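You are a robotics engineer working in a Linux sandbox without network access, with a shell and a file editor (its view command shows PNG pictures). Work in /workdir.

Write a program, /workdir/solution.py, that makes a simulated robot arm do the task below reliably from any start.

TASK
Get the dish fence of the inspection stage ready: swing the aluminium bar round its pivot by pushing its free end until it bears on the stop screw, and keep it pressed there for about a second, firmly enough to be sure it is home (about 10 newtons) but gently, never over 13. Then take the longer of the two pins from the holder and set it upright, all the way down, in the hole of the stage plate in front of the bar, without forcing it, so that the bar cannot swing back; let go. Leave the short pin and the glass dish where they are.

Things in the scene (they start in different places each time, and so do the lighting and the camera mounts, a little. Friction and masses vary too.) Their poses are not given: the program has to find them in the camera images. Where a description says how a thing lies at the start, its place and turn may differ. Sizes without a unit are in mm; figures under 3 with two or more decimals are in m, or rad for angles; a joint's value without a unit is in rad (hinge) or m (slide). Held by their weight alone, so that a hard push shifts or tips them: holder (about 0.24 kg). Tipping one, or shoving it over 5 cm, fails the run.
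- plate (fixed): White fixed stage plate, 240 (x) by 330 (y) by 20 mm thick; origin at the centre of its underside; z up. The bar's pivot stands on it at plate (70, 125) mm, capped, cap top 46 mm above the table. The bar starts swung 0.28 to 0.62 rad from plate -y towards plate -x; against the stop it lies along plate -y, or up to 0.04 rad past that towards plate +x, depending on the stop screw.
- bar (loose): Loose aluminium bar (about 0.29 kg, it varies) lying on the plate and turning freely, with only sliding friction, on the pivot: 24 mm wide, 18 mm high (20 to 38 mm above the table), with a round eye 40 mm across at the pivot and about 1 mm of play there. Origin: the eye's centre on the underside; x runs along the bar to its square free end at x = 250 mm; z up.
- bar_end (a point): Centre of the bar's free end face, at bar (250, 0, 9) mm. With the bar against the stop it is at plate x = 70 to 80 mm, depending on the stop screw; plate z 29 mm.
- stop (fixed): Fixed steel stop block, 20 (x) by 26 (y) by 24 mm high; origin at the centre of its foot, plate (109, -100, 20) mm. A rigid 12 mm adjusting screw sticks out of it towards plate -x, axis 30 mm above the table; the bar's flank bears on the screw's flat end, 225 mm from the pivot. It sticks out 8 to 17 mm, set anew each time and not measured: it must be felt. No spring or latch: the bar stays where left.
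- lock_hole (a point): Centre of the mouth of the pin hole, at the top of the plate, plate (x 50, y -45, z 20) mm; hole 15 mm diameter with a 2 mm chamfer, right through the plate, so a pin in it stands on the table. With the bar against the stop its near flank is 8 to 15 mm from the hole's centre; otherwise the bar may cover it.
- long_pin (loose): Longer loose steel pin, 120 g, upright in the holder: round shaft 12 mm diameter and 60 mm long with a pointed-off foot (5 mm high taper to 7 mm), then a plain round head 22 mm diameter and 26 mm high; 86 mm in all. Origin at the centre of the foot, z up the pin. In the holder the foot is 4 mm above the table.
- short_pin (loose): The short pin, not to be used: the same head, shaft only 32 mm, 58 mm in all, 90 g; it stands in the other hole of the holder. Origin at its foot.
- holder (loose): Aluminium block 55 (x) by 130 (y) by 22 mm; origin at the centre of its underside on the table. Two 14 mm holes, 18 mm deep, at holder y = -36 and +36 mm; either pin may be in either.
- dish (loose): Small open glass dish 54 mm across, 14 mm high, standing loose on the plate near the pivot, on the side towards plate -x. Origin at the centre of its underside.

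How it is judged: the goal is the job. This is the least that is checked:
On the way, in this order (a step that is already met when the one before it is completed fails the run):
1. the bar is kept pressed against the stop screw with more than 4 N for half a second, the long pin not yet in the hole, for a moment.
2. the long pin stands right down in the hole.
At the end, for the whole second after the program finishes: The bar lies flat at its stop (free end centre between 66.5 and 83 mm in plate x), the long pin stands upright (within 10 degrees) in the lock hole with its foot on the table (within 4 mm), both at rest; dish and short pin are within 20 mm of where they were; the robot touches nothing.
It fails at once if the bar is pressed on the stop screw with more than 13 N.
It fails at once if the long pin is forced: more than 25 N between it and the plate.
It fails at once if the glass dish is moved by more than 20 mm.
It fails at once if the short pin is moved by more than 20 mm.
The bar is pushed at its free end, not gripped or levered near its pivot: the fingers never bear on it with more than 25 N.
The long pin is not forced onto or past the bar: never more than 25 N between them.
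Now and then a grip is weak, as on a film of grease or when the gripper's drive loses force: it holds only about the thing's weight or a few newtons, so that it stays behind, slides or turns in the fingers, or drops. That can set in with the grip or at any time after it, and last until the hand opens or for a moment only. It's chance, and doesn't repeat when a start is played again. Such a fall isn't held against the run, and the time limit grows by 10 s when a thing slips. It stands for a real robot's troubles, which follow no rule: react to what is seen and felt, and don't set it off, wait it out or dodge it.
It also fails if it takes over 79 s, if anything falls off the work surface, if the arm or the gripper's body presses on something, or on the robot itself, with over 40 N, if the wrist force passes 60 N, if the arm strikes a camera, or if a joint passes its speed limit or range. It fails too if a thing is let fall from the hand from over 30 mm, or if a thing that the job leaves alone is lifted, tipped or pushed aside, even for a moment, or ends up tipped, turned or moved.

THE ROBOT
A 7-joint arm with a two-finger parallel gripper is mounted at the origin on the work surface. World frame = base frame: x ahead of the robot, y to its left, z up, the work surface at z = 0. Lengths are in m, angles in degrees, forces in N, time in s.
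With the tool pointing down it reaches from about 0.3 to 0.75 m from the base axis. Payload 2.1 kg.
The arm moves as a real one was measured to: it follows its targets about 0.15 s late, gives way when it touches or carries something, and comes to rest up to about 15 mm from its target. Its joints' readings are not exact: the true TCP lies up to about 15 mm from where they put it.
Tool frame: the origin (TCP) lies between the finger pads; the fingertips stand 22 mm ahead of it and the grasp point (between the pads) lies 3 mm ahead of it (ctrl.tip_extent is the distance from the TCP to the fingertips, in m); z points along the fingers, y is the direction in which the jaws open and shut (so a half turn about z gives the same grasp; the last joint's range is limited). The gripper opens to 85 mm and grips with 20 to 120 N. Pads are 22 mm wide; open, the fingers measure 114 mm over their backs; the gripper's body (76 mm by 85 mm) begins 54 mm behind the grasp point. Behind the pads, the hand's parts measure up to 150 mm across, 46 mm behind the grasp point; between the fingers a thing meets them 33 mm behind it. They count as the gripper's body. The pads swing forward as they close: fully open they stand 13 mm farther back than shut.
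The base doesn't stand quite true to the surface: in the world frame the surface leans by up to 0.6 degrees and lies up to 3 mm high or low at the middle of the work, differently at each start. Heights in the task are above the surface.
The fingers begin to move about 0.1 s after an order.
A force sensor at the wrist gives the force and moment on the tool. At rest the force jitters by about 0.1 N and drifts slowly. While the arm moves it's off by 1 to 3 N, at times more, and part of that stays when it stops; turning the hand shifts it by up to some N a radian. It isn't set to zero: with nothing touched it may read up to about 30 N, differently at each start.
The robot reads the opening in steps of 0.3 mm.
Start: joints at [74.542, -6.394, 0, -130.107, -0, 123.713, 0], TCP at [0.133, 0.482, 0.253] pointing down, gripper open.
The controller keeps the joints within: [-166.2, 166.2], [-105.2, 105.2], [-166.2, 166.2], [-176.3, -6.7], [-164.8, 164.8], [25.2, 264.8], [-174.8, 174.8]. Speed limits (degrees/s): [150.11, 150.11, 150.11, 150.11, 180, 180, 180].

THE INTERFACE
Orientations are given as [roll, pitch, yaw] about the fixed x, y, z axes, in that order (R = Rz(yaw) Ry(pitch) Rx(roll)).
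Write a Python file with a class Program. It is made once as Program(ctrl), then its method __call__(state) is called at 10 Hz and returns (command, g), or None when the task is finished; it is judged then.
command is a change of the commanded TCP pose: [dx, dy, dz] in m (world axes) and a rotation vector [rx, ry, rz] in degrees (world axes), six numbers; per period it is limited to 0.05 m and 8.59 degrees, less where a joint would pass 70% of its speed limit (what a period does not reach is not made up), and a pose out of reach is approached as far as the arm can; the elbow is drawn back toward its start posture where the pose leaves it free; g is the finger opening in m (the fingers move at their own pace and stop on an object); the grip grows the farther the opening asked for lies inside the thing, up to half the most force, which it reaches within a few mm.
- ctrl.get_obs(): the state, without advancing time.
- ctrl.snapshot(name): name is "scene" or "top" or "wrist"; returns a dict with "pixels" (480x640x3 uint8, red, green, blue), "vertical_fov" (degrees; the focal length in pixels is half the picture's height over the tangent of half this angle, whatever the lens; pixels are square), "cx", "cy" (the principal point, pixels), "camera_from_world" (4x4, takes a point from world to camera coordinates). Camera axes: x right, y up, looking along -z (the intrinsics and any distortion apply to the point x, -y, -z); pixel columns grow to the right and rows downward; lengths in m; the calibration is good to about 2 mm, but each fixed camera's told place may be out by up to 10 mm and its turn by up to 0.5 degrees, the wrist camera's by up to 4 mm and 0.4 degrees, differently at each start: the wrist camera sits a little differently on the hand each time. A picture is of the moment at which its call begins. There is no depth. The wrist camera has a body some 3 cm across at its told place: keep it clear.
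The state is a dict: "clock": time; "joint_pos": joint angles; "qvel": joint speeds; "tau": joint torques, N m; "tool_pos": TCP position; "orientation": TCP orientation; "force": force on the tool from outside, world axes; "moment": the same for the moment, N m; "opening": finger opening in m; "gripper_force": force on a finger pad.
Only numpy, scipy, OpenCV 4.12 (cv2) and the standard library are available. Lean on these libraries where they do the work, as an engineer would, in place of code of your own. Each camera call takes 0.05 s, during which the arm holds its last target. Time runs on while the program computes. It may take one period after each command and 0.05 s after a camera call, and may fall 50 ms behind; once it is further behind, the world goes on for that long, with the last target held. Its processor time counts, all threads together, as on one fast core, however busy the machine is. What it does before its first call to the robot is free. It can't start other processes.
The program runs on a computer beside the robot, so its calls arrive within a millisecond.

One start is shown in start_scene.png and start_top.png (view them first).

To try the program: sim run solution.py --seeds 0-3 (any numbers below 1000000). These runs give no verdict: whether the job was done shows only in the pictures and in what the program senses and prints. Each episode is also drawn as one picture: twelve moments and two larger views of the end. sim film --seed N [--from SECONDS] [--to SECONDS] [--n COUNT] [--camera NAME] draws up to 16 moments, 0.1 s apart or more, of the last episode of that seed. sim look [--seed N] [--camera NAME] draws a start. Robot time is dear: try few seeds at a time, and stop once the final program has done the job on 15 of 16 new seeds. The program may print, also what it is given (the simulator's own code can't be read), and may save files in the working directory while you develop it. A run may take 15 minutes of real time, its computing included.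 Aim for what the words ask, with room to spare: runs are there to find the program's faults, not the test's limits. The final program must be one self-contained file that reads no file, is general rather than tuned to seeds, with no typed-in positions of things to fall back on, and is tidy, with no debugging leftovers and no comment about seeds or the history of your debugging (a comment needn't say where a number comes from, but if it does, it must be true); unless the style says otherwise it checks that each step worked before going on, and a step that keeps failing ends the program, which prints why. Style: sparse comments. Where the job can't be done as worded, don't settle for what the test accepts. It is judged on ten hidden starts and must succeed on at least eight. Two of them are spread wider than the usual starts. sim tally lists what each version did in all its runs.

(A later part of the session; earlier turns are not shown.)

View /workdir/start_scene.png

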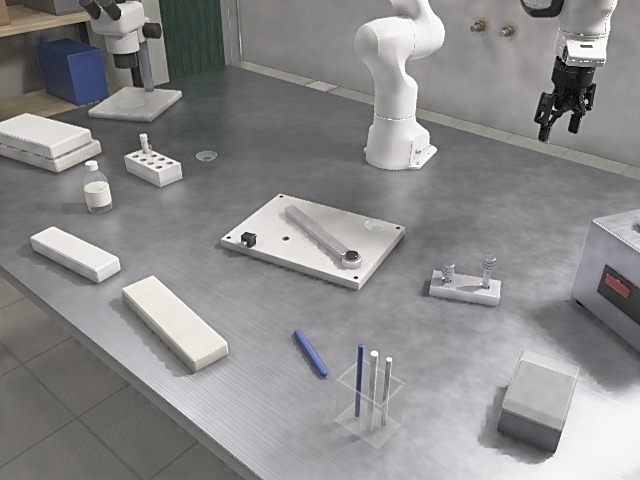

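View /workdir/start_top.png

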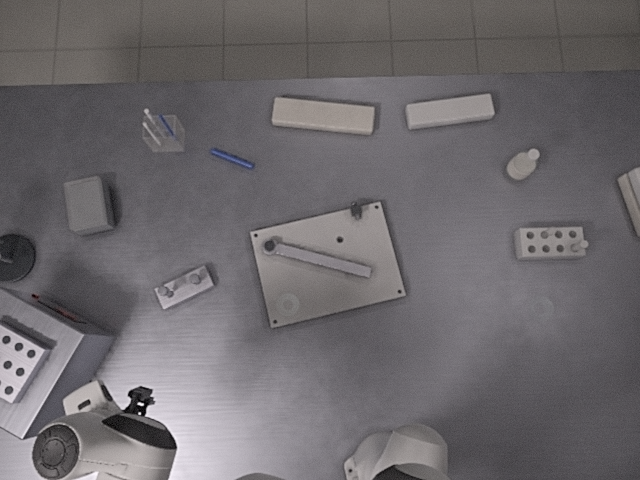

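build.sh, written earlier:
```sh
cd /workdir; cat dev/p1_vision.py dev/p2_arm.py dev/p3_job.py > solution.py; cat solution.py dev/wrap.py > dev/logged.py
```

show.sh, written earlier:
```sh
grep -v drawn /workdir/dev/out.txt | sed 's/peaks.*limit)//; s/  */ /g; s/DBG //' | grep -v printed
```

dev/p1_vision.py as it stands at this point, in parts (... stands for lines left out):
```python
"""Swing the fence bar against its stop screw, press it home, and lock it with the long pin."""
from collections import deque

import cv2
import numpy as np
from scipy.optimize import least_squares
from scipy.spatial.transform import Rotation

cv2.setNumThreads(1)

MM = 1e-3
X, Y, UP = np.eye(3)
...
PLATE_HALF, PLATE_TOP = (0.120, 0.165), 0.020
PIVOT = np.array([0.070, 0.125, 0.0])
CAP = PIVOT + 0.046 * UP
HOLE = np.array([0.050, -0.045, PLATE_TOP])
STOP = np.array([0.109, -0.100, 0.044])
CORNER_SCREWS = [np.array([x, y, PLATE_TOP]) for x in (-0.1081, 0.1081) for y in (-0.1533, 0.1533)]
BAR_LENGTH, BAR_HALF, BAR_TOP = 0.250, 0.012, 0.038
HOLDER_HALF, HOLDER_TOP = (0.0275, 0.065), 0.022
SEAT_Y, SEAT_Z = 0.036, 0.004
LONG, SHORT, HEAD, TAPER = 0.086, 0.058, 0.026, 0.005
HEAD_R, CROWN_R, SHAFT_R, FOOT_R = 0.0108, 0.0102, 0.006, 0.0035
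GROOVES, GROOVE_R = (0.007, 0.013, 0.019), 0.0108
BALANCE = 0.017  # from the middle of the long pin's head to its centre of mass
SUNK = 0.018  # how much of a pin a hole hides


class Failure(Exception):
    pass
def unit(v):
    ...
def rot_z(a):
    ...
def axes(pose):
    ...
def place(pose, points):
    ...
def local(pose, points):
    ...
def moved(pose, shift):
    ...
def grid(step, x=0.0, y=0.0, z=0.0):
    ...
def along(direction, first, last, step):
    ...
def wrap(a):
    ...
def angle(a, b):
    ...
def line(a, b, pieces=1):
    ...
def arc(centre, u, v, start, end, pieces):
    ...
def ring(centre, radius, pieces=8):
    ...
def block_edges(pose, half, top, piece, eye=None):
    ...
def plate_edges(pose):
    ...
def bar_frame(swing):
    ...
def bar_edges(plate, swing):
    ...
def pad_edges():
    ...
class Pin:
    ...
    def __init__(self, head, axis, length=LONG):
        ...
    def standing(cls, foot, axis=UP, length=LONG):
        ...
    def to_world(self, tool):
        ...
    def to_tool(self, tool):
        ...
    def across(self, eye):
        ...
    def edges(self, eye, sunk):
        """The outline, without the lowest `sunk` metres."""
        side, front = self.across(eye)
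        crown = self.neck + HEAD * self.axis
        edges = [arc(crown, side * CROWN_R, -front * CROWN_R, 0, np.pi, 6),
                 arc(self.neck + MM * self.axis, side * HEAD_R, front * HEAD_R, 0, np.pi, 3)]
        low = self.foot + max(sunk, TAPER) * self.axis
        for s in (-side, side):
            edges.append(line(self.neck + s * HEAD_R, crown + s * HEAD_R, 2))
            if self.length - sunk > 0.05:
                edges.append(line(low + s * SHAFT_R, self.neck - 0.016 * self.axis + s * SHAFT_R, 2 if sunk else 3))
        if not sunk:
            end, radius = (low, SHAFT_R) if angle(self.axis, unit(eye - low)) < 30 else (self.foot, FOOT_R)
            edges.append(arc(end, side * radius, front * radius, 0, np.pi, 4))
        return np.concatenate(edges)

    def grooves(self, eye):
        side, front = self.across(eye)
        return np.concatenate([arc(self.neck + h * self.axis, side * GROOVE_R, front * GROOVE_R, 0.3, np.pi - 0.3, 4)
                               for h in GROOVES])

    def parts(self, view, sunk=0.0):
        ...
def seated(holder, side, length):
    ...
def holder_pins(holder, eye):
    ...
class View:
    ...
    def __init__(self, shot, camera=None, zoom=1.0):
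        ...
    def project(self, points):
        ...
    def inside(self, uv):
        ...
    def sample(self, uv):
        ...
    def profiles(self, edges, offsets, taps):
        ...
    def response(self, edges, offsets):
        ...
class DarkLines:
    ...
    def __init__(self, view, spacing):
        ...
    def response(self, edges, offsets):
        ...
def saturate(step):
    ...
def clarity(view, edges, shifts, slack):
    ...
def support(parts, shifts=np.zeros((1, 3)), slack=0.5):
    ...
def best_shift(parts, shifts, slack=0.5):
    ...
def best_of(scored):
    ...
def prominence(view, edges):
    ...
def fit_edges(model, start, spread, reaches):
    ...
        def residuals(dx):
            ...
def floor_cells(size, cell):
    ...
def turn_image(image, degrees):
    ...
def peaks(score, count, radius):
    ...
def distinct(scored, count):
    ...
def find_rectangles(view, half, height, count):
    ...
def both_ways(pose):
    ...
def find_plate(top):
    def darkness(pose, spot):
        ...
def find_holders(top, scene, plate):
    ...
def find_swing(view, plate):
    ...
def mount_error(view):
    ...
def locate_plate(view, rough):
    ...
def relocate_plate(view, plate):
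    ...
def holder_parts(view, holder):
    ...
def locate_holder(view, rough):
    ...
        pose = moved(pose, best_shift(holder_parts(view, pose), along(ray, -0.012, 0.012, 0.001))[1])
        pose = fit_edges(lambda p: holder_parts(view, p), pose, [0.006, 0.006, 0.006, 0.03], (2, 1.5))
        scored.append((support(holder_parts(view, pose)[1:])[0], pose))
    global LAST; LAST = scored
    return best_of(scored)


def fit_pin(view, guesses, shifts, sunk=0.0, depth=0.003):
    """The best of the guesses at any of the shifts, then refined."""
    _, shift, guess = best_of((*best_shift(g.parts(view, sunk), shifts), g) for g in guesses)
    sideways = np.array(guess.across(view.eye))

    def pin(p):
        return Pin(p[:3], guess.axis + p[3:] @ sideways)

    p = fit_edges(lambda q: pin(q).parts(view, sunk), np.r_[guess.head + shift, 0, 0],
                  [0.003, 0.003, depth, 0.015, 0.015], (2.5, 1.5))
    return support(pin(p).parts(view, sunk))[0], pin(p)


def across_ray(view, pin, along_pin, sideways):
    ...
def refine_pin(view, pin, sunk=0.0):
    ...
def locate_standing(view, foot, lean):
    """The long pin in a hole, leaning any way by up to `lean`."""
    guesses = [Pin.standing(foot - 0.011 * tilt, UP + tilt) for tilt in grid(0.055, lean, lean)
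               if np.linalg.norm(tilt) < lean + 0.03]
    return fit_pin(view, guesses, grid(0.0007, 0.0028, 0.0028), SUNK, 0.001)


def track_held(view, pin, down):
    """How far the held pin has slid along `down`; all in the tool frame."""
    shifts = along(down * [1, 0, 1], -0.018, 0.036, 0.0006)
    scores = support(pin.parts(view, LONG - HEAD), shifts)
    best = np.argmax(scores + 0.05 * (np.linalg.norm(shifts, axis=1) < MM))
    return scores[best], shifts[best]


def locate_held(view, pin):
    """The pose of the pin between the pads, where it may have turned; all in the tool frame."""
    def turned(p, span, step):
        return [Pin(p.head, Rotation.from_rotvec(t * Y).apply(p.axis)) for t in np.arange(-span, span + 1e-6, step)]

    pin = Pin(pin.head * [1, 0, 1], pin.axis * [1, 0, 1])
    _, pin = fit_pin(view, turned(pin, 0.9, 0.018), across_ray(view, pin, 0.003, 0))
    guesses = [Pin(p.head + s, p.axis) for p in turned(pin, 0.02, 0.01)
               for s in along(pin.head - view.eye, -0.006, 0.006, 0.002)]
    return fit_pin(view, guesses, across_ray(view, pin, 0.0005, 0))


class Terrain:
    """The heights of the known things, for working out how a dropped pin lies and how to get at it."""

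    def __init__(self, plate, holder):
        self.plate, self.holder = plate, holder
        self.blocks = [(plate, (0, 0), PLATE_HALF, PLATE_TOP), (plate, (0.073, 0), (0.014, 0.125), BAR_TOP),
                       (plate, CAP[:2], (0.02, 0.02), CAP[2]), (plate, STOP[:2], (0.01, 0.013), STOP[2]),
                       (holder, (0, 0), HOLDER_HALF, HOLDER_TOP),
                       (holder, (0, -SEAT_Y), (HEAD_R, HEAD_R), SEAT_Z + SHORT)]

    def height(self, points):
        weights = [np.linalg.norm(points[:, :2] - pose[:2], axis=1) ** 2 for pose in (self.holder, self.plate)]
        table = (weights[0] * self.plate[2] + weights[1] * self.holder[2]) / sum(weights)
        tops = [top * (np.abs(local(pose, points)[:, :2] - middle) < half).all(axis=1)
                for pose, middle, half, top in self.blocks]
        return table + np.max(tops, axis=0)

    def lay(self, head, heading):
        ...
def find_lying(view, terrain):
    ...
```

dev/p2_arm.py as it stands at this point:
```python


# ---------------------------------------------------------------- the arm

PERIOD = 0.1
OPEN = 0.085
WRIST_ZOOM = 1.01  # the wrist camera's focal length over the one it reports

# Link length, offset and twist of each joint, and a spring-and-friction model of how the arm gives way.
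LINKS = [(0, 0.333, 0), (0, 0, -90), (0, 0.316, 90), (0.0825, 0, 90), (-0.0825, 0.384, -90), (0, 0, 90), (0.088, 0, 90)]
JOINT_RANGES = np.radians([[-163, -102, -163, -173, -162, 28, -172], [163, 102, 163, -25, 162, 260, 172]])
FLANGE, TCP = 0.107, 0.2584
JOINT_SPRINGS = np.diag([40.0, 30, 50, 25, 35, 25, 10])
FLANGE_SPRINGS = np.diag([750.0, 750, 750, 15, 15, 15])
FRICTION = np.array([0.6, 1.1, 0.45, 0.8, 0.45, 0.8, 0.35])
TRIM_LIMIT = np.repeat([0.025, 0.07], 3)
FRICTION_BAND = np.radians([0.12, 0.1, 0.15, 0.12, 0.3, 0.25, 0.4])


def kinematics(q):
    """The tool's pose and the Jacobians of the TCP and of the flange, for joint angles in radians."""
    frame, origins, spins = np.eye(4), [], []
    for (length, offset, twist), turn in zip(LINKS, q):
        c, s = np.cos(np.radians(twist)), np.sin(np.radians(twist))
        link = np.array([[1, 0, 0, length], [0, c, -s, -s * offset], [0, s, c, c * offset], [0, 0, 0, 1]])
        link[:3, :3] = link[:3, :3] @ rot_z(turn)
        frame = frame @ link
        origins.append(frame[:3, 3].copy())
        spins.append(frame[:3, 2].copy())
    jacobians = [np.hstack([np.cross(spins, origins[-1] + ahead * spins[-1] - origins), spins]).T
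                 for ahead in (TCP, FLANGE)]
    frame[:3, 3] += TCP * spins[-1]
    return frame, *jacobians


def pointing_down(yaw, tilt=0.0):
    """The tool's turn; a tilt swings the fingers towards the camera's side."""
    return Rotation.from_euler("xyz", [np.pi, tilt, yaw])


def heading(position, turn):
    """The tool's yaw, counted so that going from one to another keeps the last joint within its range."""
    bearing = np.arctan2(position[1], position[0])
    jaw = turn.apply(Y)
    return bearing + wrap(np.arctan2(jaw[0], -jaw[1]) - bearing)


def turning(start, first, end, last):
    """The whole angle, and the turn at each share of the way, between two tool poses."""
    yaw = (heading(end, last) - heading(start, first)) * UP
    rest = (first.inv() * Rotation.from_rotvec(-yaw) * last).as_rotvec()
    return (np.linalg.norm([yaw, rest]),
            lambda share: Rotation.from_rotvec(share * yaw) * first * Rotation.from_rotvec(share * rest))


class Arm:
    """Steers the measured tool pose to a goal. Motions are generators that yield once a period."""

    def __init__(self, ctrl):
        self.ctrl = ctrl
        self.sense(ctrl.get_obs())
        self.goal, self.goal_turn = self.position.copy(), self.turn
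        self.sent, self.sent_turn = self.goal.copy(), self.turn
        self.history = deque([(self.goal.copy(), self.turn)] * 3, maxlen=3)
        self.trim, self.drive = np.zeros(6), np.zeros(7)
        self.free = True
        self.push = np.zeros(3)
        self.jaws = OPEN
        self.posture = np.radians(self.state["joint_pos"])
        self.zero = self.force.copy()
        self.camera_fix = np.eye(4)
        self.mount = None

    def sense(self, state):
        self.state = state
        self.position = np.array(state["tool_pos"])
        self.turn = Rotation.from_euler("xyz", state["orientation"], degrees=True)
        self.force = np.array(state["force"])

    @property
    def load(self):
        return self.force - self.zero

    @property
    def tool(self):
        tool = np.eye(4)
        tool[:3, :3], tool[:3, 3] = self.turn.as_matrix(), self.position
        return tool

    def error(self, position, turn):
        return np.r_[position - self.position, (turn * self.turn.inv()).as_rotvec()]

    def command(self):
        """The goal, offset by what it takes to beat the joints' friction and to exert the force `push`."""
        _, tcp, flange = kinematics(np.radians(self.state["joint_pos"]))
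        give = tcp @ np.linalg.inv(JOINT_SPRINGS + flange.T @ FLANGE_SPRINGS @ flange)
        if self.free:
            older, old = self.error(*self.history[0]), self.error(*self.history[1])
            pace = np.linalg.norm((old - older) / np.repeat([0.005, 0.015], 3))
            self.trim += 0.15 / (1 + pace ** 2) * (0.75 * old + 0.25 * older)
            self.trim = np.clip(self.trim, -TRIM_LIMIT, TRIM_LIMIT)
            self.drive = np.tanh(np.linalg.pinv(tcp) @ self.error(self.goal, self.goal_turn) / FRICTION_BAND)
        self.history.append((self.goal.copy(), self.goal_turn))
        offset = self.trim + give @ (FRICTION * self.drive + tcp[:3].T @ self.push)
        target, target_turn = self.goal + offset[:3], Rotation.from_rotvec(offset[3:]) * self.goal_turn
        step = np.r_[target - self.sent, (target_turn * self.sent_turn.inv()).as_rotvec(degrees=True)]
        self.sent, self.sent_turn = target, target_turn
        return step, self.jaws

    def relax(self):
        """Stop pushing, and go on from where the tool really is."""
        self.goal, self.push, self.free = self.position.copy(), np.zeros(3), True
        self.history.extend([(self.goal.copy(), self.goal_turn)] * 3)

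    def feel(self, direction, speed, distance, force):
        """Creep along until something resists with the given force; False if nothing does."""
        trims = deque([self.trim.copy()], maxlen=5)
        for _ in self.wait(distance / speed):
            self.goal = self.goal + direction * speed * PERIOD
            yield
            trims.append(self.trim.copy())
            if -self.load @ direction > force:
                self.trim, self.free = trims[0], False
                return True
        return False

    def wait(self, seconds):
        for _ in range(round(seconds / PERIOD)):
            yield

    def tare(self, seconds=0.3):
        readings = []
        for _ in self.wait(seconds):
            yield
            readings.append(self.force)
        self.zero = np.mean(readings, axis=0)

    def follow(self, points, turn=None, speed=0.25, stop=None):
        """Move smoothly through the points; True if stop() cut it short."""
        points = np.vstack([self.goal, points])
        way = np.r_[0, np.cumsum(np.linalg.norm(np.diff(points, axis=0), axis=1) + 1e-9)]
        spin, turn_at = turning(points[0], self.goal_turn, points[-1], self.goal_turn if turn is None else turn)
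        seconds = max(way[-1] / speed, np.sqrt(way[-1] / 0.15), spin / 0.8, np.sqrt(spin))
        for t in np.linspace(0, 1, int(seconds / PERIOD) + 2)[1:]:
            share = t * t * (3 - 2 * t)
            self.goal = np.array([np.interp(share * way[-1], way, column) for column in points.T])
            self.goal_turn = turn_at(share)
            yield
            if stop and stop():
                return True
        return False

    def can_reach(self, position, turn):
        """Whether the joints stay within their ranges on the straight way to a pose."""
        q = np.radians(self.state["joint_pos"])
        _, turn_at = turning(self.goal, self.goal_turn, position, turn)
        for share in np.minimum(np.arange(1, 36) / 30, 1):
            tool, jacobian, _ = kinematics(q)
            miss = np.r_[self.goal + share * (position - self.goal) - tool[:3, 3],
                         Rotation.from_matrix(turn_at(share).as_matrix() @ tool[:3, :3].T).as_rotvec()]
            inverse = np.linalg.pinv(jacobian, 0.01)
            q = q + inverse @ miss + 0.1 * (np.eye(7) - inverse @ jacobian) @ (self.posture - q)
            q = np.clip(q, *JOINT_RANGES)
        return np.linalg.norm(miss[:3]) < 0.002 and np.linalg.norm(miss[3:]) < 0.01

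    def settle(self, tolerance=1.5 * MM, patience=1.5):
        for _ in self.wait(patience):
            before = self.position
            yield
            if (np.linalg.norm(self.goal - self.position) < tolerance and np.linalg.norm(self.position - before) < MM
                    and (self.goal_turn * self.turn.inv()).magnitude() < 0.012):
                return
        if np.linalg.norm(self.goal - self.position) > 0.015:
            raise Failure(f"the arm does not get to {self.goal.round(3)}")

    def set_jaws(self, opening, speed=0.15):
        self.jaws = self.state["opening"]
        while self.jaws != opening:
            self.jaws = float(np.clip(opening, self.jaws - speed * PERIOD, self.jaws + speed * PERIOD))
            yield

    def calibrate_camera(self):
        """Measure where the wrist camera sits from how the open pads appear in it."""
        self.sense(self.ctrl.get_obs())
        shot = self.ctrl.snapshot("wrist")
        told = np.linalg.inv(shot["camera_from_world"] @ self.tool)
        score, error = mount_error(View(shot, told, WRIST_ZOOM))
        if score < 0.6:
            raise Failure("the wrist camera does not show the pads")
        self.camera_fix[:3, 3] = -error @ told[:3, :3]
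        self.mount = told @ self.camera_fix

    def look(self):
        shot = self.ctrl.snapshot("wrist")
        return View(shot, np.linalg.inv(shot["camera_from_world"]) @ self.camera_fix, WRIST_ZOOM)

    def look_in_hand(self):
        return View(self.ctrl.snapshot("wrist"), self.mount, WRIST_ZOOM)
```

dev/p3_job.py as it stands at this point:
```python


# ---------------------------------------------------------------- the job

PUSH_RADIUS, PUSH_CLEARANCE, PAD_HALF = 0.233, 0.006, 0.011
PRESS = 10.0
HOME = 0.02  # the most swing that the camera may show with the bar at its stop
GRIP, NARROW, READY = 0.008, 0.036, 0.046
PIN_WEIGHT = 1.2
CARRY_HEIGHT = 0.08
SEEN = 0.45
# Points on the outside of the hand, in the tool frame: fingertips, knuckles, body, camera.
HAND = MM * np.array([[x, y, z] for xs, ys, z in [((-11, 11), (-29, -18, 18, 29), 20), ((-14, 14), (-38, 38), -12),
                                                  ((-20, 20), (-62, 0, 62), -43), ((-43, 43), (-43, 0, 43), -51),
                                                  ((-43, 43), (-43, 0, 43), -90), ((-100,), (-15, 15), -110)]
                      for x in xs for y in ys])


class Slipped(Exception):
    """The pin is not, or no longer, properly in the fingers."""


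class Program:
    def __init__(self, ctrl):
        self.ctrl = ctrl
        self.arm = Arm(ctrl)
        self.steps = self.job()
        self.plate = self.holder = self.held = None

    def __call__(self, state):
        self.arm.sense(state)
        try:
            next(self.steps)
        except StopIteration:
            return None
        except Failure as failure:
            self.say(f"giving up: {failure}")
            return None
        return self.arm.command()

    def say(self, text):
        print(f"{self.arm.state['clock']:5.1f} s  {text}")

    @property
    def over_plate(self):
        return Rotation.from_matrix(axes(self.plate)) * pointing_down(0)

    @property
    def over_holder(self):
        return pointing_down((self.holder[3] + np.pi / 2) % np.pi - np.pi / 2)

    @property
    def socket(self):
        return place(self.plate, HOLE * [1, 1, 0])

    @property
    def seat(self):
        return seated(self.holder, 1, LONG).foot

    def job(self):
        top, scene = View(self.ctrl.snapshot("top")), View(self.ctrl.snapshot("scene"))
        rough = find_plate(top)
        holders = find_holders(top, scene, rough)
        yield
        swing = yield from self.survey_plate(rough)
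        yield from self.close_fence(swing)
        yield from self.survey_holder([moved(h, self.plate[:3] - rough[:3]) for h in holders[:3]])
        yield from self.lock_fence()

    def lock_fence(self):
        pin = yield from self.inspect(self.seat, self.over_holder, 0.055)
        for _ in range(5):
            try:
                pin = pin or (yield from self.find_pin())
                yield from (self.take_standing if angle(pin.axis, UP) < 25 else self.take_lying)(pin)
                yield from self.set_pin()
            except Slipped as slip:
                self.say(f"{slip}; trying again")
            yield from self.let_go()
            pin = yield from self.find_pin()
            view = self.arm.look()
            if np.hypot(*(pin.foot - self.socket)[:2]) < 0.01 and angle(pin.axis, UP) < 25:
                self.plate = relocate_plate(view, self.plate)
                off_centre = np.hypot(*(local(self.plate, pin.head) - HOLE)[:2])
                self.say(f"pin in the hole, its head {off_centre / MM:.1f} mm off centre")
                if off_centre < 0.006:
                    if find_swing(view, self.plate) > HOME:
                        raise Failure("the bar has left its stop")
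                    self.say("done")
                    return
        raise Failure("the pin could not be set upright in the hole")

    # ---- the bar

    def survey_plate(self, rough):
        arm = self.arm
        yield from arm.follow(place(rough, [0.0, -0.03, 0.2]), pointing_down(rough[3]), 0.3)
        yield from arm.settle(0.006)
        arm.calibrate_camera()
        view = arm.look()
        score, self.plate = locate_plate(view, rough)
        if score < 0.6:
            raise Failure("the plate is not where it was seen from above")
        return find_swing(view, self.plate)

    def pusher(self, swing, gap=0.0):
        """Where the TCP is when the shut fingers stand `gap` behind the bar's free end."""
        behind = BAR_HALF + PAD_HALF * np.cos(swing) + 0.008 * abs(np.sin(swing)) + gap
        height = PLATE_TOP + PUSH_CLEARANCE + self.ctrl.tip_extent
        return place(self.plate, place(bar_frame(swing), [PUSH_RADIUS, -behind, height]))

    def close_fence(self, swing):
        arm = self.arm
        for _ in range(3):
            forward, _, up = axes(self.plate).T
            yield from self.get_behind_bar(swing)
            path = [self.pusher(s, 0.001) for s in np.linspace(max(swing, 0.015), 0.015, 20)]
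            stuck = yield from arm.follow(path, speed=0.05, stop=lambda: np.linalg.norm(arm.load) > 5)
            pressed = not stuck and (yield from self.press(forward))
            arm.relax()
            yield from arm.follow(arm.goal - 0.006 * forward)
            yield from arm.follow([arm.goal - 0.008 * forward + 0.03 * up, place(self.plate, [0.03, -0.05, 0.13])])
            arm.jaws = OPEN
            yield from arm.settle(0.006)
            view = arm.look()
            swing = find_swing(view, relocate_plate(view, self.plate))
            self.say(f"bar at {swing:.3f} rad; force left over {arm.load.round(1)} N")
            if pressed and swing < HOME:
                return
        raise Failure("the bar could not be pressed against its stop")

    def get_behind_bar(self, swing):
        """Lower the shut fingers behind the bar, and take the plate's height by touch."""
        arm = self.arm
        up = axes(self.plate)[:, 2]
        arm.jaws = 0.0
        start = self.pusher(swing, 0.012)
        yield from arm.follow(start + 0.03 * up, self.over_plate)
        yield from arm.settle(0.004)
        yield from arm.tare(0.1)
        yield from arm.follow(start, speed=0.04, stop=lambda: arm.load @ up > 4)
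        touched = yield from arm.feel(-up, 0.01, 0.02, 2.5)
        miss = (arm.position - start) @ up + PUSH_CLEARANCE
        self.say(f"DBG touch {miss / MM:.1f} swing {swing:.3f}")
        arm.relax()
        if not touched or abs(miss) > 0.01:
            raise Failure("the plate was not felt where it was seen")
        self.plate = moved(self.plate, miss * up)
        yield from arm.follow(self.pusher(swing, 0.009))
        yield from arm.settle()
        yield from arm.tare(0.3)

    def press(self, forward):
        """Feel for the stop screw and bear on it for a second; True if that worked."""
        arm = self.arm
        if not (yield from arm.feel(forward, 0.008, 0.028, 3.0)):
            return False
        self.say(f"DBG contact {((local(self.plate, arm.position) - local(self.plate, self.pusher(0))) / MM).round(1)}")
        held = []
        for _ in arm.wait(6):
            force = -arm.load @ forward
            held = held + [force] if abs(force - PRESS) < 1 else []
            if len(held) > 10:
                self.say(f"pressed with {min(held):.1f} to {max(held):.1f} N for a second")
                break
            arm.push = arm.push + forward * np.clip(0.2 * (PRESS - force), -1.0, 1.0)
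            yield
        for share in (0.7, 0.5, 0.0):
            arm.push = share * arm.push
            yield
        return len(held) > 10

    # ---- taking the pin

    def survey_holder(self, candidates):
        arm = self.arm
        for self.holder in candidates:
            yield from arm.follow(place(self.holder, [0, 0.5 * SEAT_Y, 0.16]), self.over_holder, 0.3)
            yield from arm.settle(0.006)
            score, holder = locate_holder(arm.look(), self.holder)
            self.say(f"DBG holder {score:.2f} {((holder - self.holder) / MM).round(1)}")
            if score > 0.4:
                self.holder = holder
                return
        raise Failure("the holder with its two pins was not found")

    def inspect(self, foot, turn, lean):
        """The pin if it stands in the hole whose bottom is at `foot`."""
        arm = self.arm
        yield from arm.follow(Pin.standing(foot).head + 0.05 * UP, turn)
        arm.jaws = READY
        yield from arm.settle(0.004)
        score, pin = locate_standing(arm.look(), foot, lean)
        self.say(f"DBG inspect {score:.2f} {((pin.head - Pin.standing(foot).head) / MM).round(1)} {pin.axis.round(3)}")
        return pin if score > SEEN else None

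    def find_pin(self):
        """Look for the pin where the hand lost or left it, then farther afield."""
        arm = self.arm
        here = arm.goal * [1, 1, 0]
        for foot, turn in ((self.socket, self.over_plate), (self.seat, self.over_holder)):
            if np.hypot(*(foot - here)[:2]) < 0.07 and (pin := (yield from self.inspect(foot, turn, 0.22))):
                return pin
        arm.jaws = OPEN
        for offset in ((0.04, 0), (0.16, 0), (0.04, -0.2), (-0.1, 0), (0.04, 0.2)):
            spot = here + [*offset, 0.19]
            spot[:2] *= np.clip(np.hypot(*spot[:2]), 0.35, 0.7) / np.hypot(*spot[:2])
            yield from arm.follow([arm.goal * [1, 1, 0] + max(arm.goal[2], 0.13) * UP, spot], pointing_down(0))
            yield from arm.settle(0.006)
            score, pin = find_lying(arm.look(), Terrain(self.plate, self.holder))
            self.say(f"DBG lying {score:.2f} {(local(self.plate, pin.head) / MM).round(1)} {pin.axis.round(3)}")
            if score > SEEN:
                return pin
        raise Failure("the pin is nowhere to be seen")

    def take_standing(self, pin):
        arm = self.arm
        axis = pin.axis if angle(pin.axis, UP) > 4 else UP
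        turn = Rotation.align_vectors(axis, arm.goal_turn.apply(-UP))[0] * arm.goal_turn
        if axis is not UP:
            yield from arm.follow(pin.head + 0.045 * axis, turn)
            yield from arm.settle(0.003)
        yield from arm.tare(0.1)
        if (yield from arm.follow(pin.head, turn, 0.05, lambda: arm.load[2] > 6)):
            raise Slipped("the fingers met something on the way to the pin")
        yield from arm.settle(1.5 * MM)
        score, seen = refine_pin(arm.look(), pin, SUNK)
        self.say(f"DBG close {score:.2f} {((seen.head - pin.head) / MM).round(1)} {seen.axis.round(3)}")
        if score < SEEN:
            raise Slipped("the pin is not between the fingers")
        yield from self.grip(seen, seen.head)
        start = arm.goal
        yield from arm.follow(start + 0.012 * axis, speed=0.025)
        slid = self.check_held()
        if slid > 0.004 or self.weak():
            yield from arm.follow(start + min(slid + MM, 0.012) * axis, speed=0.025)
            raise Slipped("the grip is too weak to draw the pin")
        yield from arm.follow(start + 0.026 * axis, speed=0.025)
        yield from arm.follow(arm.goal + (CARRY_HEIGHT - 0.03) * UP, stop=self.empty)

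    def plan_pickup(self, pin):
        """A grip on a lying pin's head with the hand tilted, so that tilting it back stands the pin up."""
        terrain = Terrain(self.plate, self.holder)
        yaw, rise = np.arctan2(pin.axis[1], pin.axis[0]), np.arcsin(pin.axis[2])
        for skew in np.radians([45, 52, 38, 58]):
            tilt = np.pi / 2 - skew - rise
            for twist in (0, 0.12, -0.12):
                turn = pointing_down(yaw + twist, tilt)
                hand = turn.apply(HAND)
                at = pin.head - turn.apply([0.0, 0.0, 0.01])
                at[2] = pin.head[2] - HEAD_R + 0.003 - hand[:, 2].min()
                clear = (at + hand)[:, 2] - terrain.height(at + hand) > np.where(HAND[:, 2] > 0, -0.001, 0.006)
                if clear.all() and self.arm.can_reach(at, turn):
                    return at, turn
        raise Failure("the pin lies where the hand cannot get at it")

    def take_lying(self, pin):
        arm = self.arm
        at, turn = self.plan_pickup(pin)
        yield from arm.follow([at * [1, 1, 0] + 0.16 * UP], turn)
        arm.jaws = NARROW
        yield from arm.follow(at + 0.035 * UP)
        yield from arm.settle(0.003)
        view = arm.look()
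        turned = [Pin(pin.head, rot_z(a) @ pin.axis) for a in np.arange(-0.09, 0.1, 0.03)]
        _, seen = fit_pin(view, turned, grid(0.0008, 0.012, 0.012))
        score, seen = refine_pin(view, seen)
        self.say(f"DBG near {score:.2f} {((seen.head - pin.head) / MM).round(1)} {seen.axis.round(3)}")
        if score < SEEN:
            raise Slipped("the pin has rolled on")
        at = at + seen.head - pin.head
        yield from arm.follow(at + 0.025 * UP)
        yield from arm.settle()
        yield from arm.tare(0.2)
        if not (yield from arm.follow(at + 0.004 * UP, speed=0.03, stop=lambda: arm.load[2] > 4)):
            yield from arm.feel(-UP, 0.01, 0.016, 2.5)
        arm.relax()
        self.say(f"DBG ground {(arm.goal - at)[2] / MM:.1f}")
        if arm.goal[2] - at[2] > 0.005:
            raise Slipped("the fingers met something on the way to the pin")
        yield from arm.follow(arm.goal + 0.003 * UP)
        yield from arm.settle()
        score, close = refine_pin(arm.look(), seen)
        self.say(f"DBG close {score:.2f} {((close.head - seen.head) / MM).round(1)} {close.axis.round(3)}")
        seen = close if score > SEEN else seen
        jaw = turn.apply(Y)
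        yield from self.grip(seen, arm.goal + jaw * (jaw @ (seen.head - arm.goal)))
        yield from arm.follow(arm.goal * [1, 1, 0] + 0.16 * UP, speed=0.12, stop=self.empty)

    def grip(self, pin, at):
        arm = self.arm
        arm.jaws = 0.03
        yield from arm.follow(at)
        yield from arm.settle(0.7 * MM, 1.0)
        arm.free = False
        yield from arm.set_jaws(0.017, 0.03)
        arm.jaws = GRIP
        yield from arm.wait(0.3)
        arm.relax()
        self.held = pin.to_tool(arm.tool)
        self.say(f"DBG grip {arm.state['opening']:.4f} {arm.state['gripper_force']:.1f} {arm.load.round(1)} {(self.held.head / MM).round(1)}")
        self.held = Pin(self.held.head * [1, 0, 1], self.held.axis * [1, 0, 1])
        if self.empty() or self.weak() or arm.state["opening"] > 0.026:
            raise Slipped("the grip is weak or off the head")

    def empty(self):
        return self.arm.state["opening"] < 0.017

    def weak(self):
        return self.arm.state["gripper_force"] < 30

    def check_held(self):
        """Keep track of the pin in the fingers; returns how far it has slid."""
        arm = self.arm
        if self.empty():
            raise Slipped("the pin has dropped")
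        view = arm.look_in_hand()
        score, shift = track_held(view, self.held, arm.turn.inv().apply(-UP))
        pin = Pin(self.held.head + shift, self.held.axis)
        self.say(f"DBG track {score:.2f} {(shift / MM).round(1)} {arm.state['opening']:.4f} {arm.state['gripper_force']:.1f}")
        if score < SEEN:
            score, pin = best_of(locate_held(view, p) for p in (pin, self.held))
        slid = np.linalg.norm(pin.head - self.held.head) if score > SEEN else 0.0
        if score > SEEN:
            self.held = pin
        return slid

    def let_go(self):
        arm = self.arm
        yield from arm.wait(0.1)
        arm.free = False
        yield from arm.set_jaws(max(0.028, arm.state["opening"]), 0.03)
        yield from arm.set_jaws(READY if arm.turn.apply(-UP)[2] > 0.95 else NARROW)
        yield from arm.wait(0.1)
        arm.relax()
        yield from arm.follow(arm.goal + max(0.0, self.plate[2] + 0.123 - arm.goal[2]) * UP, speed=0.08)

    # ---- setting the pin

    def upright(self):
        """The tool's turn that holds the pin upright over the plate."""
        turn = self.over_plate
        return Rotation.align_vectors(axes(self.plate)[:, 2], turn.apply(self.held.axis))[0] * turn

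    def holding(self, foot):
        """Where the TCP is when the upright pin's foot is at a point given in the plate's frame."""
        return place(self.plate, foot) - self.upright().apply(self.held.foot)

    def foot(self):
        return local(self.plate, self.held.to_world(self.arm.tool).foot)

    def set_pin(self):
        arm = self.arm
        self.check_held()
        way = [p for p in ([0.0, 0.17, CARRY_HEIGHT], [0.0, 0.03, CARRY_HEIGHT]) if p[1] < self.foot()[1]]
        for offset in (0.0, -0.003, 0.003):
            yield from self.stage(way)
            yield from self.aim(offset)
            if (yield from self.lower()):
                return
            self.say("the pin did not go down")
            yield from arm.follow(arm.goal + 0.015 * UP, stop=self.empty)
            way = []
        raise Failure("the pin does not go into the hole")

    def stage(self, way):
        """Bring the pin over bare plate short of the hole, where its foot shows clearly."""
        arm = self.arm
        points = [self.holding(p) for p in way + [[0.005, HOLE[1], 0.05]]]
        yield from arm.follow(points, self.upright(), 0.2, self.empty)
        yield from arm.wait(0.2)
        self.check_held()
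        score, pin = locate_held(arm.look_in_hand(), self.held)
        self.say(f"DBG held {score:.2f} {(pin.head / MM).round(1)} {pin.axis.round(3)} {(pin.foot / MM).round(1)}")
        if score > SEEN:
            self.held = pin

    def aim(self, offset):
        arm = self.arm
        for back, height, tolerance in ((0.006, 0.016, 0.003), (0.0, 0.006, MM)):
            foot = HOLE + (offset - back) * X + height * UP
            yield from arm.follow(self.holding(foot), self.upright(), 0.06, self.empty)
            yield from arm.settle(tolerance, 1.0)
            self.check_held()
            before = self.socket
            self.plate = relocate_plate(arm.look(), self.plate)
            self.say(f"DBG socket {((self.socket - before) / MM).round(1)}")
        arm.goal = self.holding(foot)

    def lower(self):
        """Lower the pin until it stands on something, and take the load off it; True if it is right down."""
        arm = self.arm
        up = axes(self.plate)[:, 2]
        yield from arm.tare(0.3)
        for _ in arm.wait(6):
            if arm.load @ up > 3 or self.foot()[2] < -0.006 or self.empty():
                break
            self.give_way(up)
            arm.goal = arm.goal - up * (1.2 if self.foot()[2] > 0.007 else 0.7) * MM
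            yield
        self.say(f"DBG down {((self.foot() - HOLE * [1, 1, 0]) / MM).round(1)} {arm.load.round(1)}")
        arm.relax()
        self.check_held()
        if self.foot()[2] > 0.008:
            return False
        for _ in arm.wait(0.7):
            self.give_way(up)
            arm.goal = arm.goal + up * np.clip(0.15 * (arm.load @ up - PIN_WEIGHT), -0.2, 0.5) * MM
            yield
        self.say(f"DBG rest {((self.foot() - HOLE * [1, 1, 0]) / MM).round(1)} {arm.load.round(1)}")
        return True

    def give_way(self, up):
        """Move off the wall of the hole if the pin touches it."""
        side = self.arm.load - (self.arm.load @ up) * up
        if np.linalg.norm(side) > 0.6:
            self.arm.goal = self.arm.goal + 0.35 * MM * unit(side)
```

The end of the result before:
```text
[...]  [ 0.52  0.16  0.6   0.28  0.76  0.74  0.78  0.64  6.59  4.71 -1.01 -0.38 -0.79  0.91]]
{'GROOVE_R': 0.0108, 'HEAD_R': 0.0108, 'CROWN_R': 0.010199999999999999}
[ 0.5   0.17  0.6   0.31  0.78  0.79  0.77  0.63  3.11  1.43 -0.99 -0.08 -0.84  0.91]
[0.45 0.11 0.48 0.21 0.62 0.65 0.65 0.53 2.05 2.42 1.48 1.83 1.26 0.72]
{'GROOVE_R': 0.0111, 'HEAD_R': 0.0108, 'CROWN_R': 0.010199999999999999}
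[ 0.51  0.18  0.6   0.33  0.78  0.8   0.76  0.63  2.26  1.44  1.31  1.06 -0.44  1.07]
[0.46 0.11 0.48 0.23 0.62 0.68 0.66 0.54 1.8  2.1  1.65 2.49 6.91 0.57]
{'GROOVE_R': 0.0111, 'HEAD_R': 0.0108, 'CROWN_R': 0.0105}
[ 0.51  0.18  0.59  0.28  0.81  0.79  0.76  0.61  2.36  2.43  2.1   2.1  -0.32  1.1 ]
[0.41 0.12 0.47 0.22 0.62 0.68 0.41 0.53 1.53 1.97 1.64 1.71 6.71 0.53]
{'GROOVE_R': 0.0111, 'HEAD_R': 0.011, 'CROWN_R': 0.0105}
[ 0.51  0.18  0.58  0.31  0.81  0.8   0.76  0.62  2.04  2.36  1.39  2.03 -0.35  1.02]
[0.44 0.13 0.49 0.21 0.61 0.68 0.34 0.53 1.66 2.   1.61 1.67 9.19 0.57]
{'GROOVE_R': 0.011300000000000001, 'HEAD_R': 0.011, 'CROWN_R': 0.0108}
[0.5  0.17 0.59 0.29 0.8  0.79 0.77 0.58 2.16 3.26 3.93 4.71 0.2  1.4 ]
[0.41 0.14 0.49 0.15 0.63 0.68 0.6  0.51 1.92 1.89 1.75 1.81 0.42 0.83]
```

```bash
cd /workdir/dev; python3 - <<'E'
s=open('p1_vision.py').read()
s=s.replace("side * GROOVE_R, front * GROOVE_R","side * HEAD_R, front * HEAD_R").replace("GROOVES, GROOVE_R = (0.007, 0.013, 0.019), 0.0108","GROOVES = (0.007, 0.013, 0.019)")
s=s.replace('''def fit_pin(view, guesses, shifts, sunk=0.0, depth=0.003):
    """The best of the guesses at any of the shifts, then refined."""
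    _, shift, guess = best_of((*best_shift(g.parts(view, sunk), shifts), g) for g in guesses)
''','''def fit_pin(view, guesses, shifts, sunk=0.0, depth=0.003, likely_axis=None):
    """The best of the guesses at any of the shifts, then refined."""
    def rate(guess):
        score, shift = best_shift(guess.parts(view, sunk), shifts)
        doubt = 0 if likely_axis is None else 0.1 * np.tanh(angle(guess.axis, likely_axis) / 6)
        return score - doubt, shift, guess

    _, shift, guess = best_of(map(rate, guesses))
''')
s=s.replace("SUNK, 0.001)","SUNK, 0.001, UP)")
a=s.index("    pin = Pin(pin.head * [1, 0, 1], pin.axis * [1, 0, 1])");b=s.index("class Terrain")
s=s[:a]+'''    likely = pin.axis
    for span in (0.09, 0.9):
        guesses = turned(Pin(pin.head * [1, 0, 1], pin.axis * [1, 0, 1]), span, 0.018)
        _, rough = fit_pin(view, guesses, across_ray(view, pin, 0.003, 0.0005), likely_axis=likely)
        guesses = [Pin(p.head + s, p.axis) for p in turned(rough, 0.02, 0.01)
                   for s in along(rough.head - view.eye, -0.004, 0.004, 0.002)]
        score, found = fit_pin(view, guesses, across_ray(view, rough, 0.0005, 0), likely_axis=likely)
        if score > 0.5:
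            break
    return score, found


'''+s[b:]
s=s.replace("scores + 0.05 * (np","scores + 0.08 * (np")
s=s.replace("    def height(self, points):\n","    def height(self, points, margin=0.0):\n").replace("- middle) < half).all(axis=1)","- middle) < np.add(half, margin)).all(axis=1)")
open('p1_vision.py','w').write(s)

s=open('p2_arm.py').read()
s=s.replace("q = q + inverse @ miss + 0.1 * (np.eye(7) - inverse @ jacobian) @ (self.posture - q)","q = q + inverse @ miss - 0.1 * q[ELBOW] * (np.eye(7) - inverse @ jacobian)[ELBOW]").replace("        self.posture = np.radians(self.state[\"joint_pos\"])\n","").replace("FLANGE, TCP =","ELBOW = 2  # the joint that swings the elbow aside\nFLANGE, TCP =")
s=s.replace('''            q = np.clip(q, *JOINT_RANGES)
        return''','''            q = np.clip(q, *JOINT_RANGES)
            if np.linalg.svd(jacobian, compute_uv=False)[-1] < 0.04:
                return False
        return''').replace("stay within their ranges on","stay within their ranges and clear of singular postures on")
open('p2_arm.py','w').write(s)

s=open('p3_job.py').read()
s=s.replace("SEEN = 0.45","SEEN = 0.35").replace("if score > 0.4:\n                self.holder","if score > SEEN:\n                self.holder")
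s=s.replace('''{pin.axis.round(3)}")
            if score > SEEN:
                return pin''','''{pin.axis.round(3)}")
            if score > 0.55:
                return pin''')
a=s.index("HAND = ");b=s.index("class Slipped")
s=s[:a]+'''HAND = MM * np.concatenate([np.stack(np.meshgrid(*ticks), -1).reshape(-1, 3) for ticks in [
    ((-11, 0, 11), (-26, -18, 18, 26), (20, 14, 8, 2, -4)), ((-14, 14), (-38, -18, 18, 38), (-12, -25)),
    ((-20, 20), (-62, 0, 62), -43), ((-43, 43), (-43, 0, 43), (-51, -90)), (-100, (-15, 15), -110)]])


'''+s[b:]
s=s.replace("fingertips, knuckles, body, camera","pads, fingers, knuckles, body, camera")
a=s.index("        for skew in np.radians");b=s.index("    def take_lying")
s=s[:a]+'''        for margin, skew, ahead, twist in product((0.004, 0.0), np.radians([42, 50, 35, 58]),
                                                  (0.01, 0.003, 0.016), (0, 0.12, -0.12)):
            turn = pointing_down(yaw + twist, np.pi / 2 - skew - rise)
            hand = turn.apply(HAND)
            at = pin.head - turn.apply([0.0, 0.0, ahead])
            at[2] = pin.head[2] - HEAD_R + 0.003 - hand[:, 2].min()
            room = (at + hand)[:, 2] - terrain.height(at + hand, margin)
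            if (room > np.where(HAND[:, 2] > -0.01, -0.002, 0.006)).all() and self.arm.can_reach(at, turn):
                return at, turn
        raise Failure("the pin lies where the hand cannot get at it")

'''+s[b:]
s=s.replace('''        """The tool's turn that holds the pin upright over the plate."""
        turn = self.over_plate
''','''        """The tool's turn that holds the pin upright. A tilted hand comes from the side, where the wrist is free."""
        turn = self.over_plate
        if angle(self.held.axis, -UP) > 20:
            turn = Rotation.from_rotvec(-1.4 * UP) * turn
''')
s=s.replace("for offset in (0.0, -0.003, 0.003):","for offset in (0.0, -0.005, 0.005):")
s=s.replace('''        arm = self.arm
        for back, height, tolerance in ((0.006, 0.016, 0.003), (0.0, 0.006, MM)):
            foot = HOLE + (offset - back) * X + height * UP
''','''        """Hang the pin just over the hole, `offset` off along the line of sight, where the camera is least sure."""
        arm = self.arm
        sight = unit(self.upright().apply(X) @ axes(self.plate) * [1, 1, 0])
        for back, height, tolerance in ((0.006, 0.016, 0.003), (0.0, 0.006, MM)):
            foot = HOLE + offset * sight - back * X + height * UP
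''')
s=s.replace('''        for _ in arm.wait(6):
            if arm.load @ up > 3 or self.foot()[2] < -0.006 or self.empty():
                break
            self.give_way(up)
            arm.goal = arm.goal - up * (1.2 if self.foot()[2] > 0.007 else 0.7) * MM
''','''        resisted = 0
        for _ in arm.wait(7):
            force, height = arm.load @ up, self.foot()[2]
            resisted += force > 3
            if resisted > (0 if height < 0.008 else 12) or height < -0.007 or self.empty():
                break
            self.give_way(up)
            arm.goal = arm.goal - up * np.clip(0.4 * (5 - force), -1.0, 1.2 if height > 0.007 else 0.7) * MM
''')
open('p3_job.py','w').write(s)
s=open('p1_vision.py').read()
open('p1_vision.py','w').write(s.replace("from collections import deque\n","from collections import deque\nfrom itertools import product\n"))
s=open('wrap.py').read()
open('wrap.py','w').write(s.replace("s._t0+.25","s._t0+.35"))
E
sh build.sh; OMP_NUM_THREADS=1 python3 t14.py "[{}]"; sed 's/^DROP=None/DROP=[2.3,3.0,3.4,3.8]/' logged.py > drop.py; cd ..; sim run dev/drop.py --seeds 1-4 > dev/out.txt; sh dev/show.sh | grep -v 'touch\|contact\|pressed\|bar at\|test drop'
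```

```text
[[ 0.46  0.19  0.53  0.36  0.82  0.82  0.71  0.6   2.97  4.3   3.01  0.58 -0.33  0.59]
 [ 0.57  0.22  0.67  0.36  0.82  0.75  0.81  0.63  2.14  1.85  1.46  1.39 -0.94  1.09]
 [ 0.6   0.25  0.62  0.38  0.82  0.73  0.68  0.66  4.71  4.52 -1.29 -0.91 -1.76  1.31]
 [ 0.45  0.15  0.41  0.21  0.66  0.65  0.6   0.52  5.05  4.06 -1.87 -1.73 -0.91  1.76]
 [ 0.48  0.21  0.57  0.32  0.84  0.81  0.77  0.62 10.06  8.7   4.17  5.02 -1.15  1.45]
 [ 0.5   0.11  0.61  0.25  0.83  0.87  0.75  0.6   1.77  1.16 -0.84  0.32 -0.1   0.24]
 [ 0.56  0.18  0.58  0.21  0.7   0.67  0.68  0.62 -0.74 -1.47 -1.66 -4.78 -2.79  0.82]
 [ 0.58  0.18  0.65  0.41  0.77  0.91  0.86  0.75 -0.18 -0.25 -3.07 -3.06 -1.02  0.91]
 [ 0.5   0.14  0.59  0.26  0.86  0.68  0.7   0.61  1.44 -0.57 -1.2   1.31 -0.31  1.8 ]
 [ 0.47  0.16  0.63  0.44  0.86  0.8   0.87  0.56  3.44  5.41  1.15 -0.38 -0.77  0.93]
 [ 0.5   0.13  0.48  0.31  0.79  0.8   0.77  0.58  5.12  5.08 -2.52 -1.38 -0.8   0.8 ]
 [ 0.5   0.17  0.6   0.4   0.84  0.84  0.81  0.63  3.25  0.92  0.03  0.54 -1.4   2.64]
 [ 0.56  0.19  0.63  0.31  0.89  0.79  0.77  0.63  1.85 -0.04  0.16  0.95 -0.37  0.24]
 [ 0.52  0.16  0.58  0.28  0.83  0.76  0.79  0.64  6.59  5.99 -0.47 -0.15 -0.73  0.91]]
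{}
[ 0.5   0.17  0.6   0.31  0.82  0.8   0.77  0.62  3.11  2.96 -0.66  0.09 -0.85  0.92]
[0.45 0.11 0.41 0.21 0.66 0.65 0.6  0.52 2.05 2.49 1.63 1.74 0.69 0.64]
seed 1: ran (65.28 s, 3.17 s of it while the program computed)
 : {'wrist_N': 10.44, 'joint_speed': 0.89}
 ID 7b44f
 18.8 s holder 0.46 [ 5. 6.1 1.7 14.1]
 20.4 s inspect 0.53 [-0.2 1.4 0.8] [-0.001 0.012 1. ]
 21.9 s close 0.83 [ 0.8 0.8 -3.7] [0.002 0.014 1. ]
 24.0 s grip 0.0207 58.5 [-0.3 -0.1 1.8] [ 0.1 -0.5 0.4]
 24.5 s track 0.80 [ 0. -0. -0.6] 0.0207 58.6
 25.7 s track 0.81 [ 0. -0. -0.] 0.0207 58.6
 26.8 s the pin has dropped; trying again
 29.2 s lying 0.80 [145.6 274.4 18.5] [ 0.947 -0.311 0.078]
 31.9 s near 0.92 [-3.4 -2.2 -2.4] [ 0.924 -0.37 0.1 ]
 34.9 s ground -3.1
 35.4 s close 0.94 [-0.4 0.9 0.6] [ 0.923 -0.37 0.106]
 37.4 s grip 0.0217 3.1 [ 0.2 0.1 -0.5] [ 2.8 0.7 15.3]
 37.4 s the grip is weak or off the head; trying again
 40.9 s lying 0.75 [145.7 270.3 22.8] [ 0.894 -0.425 0.141]
 44.1 s near 0.89 [-5. 1.7 -6.8] [ 0.897 -0.419 0.141]
 47.2 s ground -4.2
 47.7 s close 0.89 [-0.2 1.3 1.1] [ 0.897 -0.415 0.153]
 49.7 s grip 0.0197 59.1 [ 0.3 -0.1 1.6] [ 1.9 0.7 14.5]
 50.9 s track 0.80 [-0.4 -0. -0.5] 0.0197 59.0
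 53.1 s track 0.65 [ 0.4 0. -0.5] 0.0193 61.8
 53.1 s held 0.70 [ 5. 0.5 18.8] [ 0.626 0.007 -0.78 ] [-40.7 0. 75.7]
 54.2 s track 0.73 [ 0. 0. -0.] 0.0193 61.8
 54.2 s socket [1.9 2. 2.5]
 55.3 s track 0.71 [ 0. 0. -0.] 0.0193 61.8
 55.3 s socket [-0.4 0.8 0.3]
 58.7 s down [ 0.4 -0.8 -0.2] [ 0.1 -0.2 3.1]
 58.7 s track 0.69 [ 0. 0. -0.] 0.0193 61.9
 59.5 s rest [ 0.6 -1.2 0. ] [-0. 0.2 -0.2]
 63.6 s inspect 0.60 [-2.1 -2.4 -0.5] [-0.008 0.026 1. ]
 63.6 s pin in the hole, its head 1.5 mm off centre
 63.6 s done
seed 2: ran (54.44 s, 2.54 s of it while the program computed)
 : {'wrist_N': 10.02, 'joint_speed': 0.7}
 ID 02d0a
 19.5 s holder 0.53 [ 5. 2.1 2. -0.5]
 20.8 s inspect 0.69 [-1.3 0.9 0.1] [-0.008 0.01 1. ]
 22.2 s close 0.88 [-1.6 1.1 1.1] [-0.009 0.003 1. ]
 24.3 s grip 0.0207 58.5 [-0.1 0.3 1.4] [-0.9 0.3 0.1]
 24.8 s track 0.75 [ 0. 0. -0.] 0.0207 58.6
 26.1 s track 0.74 [ 0. -0. -0.6] 0.0207 58.6
 28.2 s the pin has dropped; trying again
 30.6 s lying 0.88 [27.5 74.6 31.1] [ 0.081 -0.992 0.099]
 34.8 s near 0.89 [-5.1 1.9 -4.4] [ 0.09 -0.992 0.093]
 37.7 s ground -1.2
 38.1 s close 0.92 [0.1 0.7 0.9] [ 0.089 -0.991 0.1 ]
 39.1 s grip 0.0200 58.5 [ 0.4 0.1 -0.7] [ 5. 0.8 16.7]
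 40.1 s track 0.81 [-0.4 -0. -0.4] 0.0200 58.4
 42.3 s track 0.79 [-0.4 -0. 0.4] 0.0200 58.5
 42.3 s held 0.72 [ 4.9 -0.2 17.4] [ 0.666 -0.018 -0.746] [-43.7 1.1 71.9]
 43.5 s track 0.88 [ 0. -0. -0.] 0.0200 58.5
 43.5 s socket [ 2. -3.2 -0.2]
 45.0 s track 0.89 [ 0. -0. -0.] 0.0200 58.5
 45.0 s socket [-0.5 0.3 -0.1]
 48.0 s down [0.4 0.3 2.6] [-0.4 0.5 3.3]
 48.0 s track 0.82 [ 0. -0. -0.] 0.0200 58.8
 48.8 s rest [0.1 0.6 3.2] [0.2 0.1 0. ]
 52.7 s inspect 0.63 [-3.4 3.4 -0.3] [-0.041 0.015 0.999]
 52.7 s pin in the hole, its head 2.0 mm off centre
 52.7 s done
seed 3: ran (61.62 s, 2.42 s of it while the program computed)
 : {'wrist_N': 10.19, 'joint_speed': 0.7}
 ID b9881
 18.6 s holder 0.61 [ 7.9 4.1 -2.1 2.3]
 20.0 s inspect 0.61 [-0.9 1.2 0.3] [-0.008 0.019 1. ]
 21.6 s close 0.83 [-3.5 1.6 5.8] [-0.028 0.016 0.999]
 23.6 s grip 0.0203 58.5 [ 0.2 -0.1 2.8] [-0.7 0.1 0.4]
 24.1 s track 0.70 [-0. 0. -0.6] 0.0203 58.6
 25.4 s track 0.61 [ 0. -0. -0.] 0.0214 20.1
 27.5 s the pin has dropped; trying again
 29.7 s inspect 0.18 [-14.2 -3.8 -1.9] [-0.214 -0.046 0.976]
 31.2 s lying 0.87 [ -4.8 -28.7 32.3] [ 0.042 -0.992 0.122]
 35.3 s near 0.87 [-6. 3. -2.5] [ 0.053 -0.99 0.131]
 38.4 s ground -6.0
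 39.0 s close 0.91 [ 0.5 1.6 -2.8] [ 0.053 -0.99 0.128]
 40.6 s grip 0.0197 59.1 [-0.2 -0.1 -0.8] [ 3.7 0.6 16.4]
 41.6 s track 0.79 [-0.4 -0. -0.5] 0.0197 59.1
 43.7 s track 0.77 [-0.4 -0. 0.4] 0.0197 59.0
 43.7 s held 0.80 [ 2.7 0.2 15.9] [ 0.665 -0.01 -0.747] [-45.9 0.9 70.4]
 44.8 s track 0.82 [ 0. -0. -0.] 0.0197 59.0
 44.8 s socket [ 5.6 -2.3 0.3]
 46.3 s track 0.72 [-0.4 0. 0.4] 0.0197 59.1
 46.3 s socket [-0.1 -0.6 0. ]
 48.7 s down [ 0.6 -0.3 22.6] [0.8 0. 4.7]
 48.7 s track 0.77 [ 0.4 -0. -0.4] 0.0197 59.4
 48.7 s the pin did not go down
 50.0 s track 0.80 [-0.4 0. 0.4] 0.0197 59.1
 50.0 s held 0.89 [ 2.5 0.2 15.7] [ 0.667 -0.009 -0.745] [-46.2 0.9 70.1]
 51.5 s track 0.77 [ 0. -0. -0.] 0.0197 59.1
 51.5 s socket [-0.2 0.2 -0.1]
 52.3 s track 0.76 [ 0. -0. -0.] 0.0197 59.1
 52.3 s socket [-0. 0.4 0.2]
 55.2 s down [-1.3 5.1 3.4] [-1.7 0.7 3.6]
 55.2 s track 0.73 [ 0. -0. -0.] 0.0197 59.5
 55.9 s rest [-1.6 5.2 3.5] [0.3 0.1 0.1]
 59.9 s inspect 0.54 [-6.1 3.8 1.1] [-0.04 0.059 0.997]
 59.9 s pin in the hole, its head 1.5 mm off centre
 59.9 s done
seed 4: ran (60.38 s, 2.33 s of it while the program computed)
 : {'wrist_N': 10.61, 'joint_speed': 0.71}
 ID db98f
 18.2 s holder 0.44 [ 4.4 6.4 -4.5 20.3]
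 19.8 s inspect 0.41 [-1. 0.7 0.5] [0.004 0.006 1. ]
 21.4 s close 0.68 [-4.1 2.5 7.1] [0.001 0.012 1. ]
 23.2 s grip 0.0203 58.5 [-0.2 -0.5 2.3] [-0.3 -0.2 0.5]
 23.7 s track 0.73 [ 0. 0. -0.6] 0.0203 58.6
 25.0 s track 0.78 [ 0. 0. -0.] 0.0203 58.6
 26.7 s the pin has dropped; trying again
 28.9 s lying 0.81 [-26.8 134.6 33.7] [-0.989 -0.114 0.097]
 34.8 s near 0.78 [-0. 9. 1.] [-0.989 -0.113 0.095]
 38.1 s ground -2.9
 38.5 s close 0.82 [-0.5 1.5 1.5] [-0.988 -0.115 0.103]
 39.5 s grip 0.0200 56.6 [-0.1 -0.2 -1.5] [ 4.4 -0.2 15.1]
 40.5 s track 0.67 [ 0.4 -0. 0.4] 0.0200 56.7
 43.3 s track 0.64 [ 0. 0. -0.] 0.0200 56.7
 43.3 s held 0.58 [ 3.8 0.4 13.9] [ 0.659 0.035 -0.752] [-44.3 -2.1 68.8]
 44.6 s track 0.66 [ 0. 0. -0.] 0.0200 56.7
 44.6 s socket [-0.4 -3.7 0.6]
 45.4 s track 0.65 [ 0. 0. -0.] 0.0200 56.4
 45.4 s socket [ 3.1 -5.9 0.3]
 47.4 s down [-3.5 1.3 25.1] [ 1. -0.5 3.1]
 47.4 s track 0.59 [ 0. 0. -0.] 0.0200 57.4
 47.4 s the pin did not go down
 48.6 s track 0.68 [ 0. 0. -0.] 0.0200 57.7
 48.6 s held 0.65 [ 4.7 0.2 15.3] [ 0.653 0.051 -0.755] [-43. -3.6 70.5]
 49.8 s track 0.67 [ 0. 0. -0.] 0.0200 57.6
 49.8 s socket [-4.3 3.1 0.2]
 50.6 s track 0.58 [ 0. 0. -0.] 0.0200 57.6
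 50.6 s socket [3.8 1.6 1.9]
 53.5 s down [-1.7 4.3 2.6] [-0.5 0.1 3.1]
 53.5 s track 0.56 [-0.4 -0. 0.4] 0.0200 57.7
 54.3 s rest [-1.6 4.4 2.1] [-0.2 -0.1 1. ]
 58.7 s inspect 0.51 [-2.4 6.7 -0.2] [-0.001 0.05 0.999]
 58.7 s pin in the hole, its head 0.4 mm off centre
 58.7 s done
4 run
```

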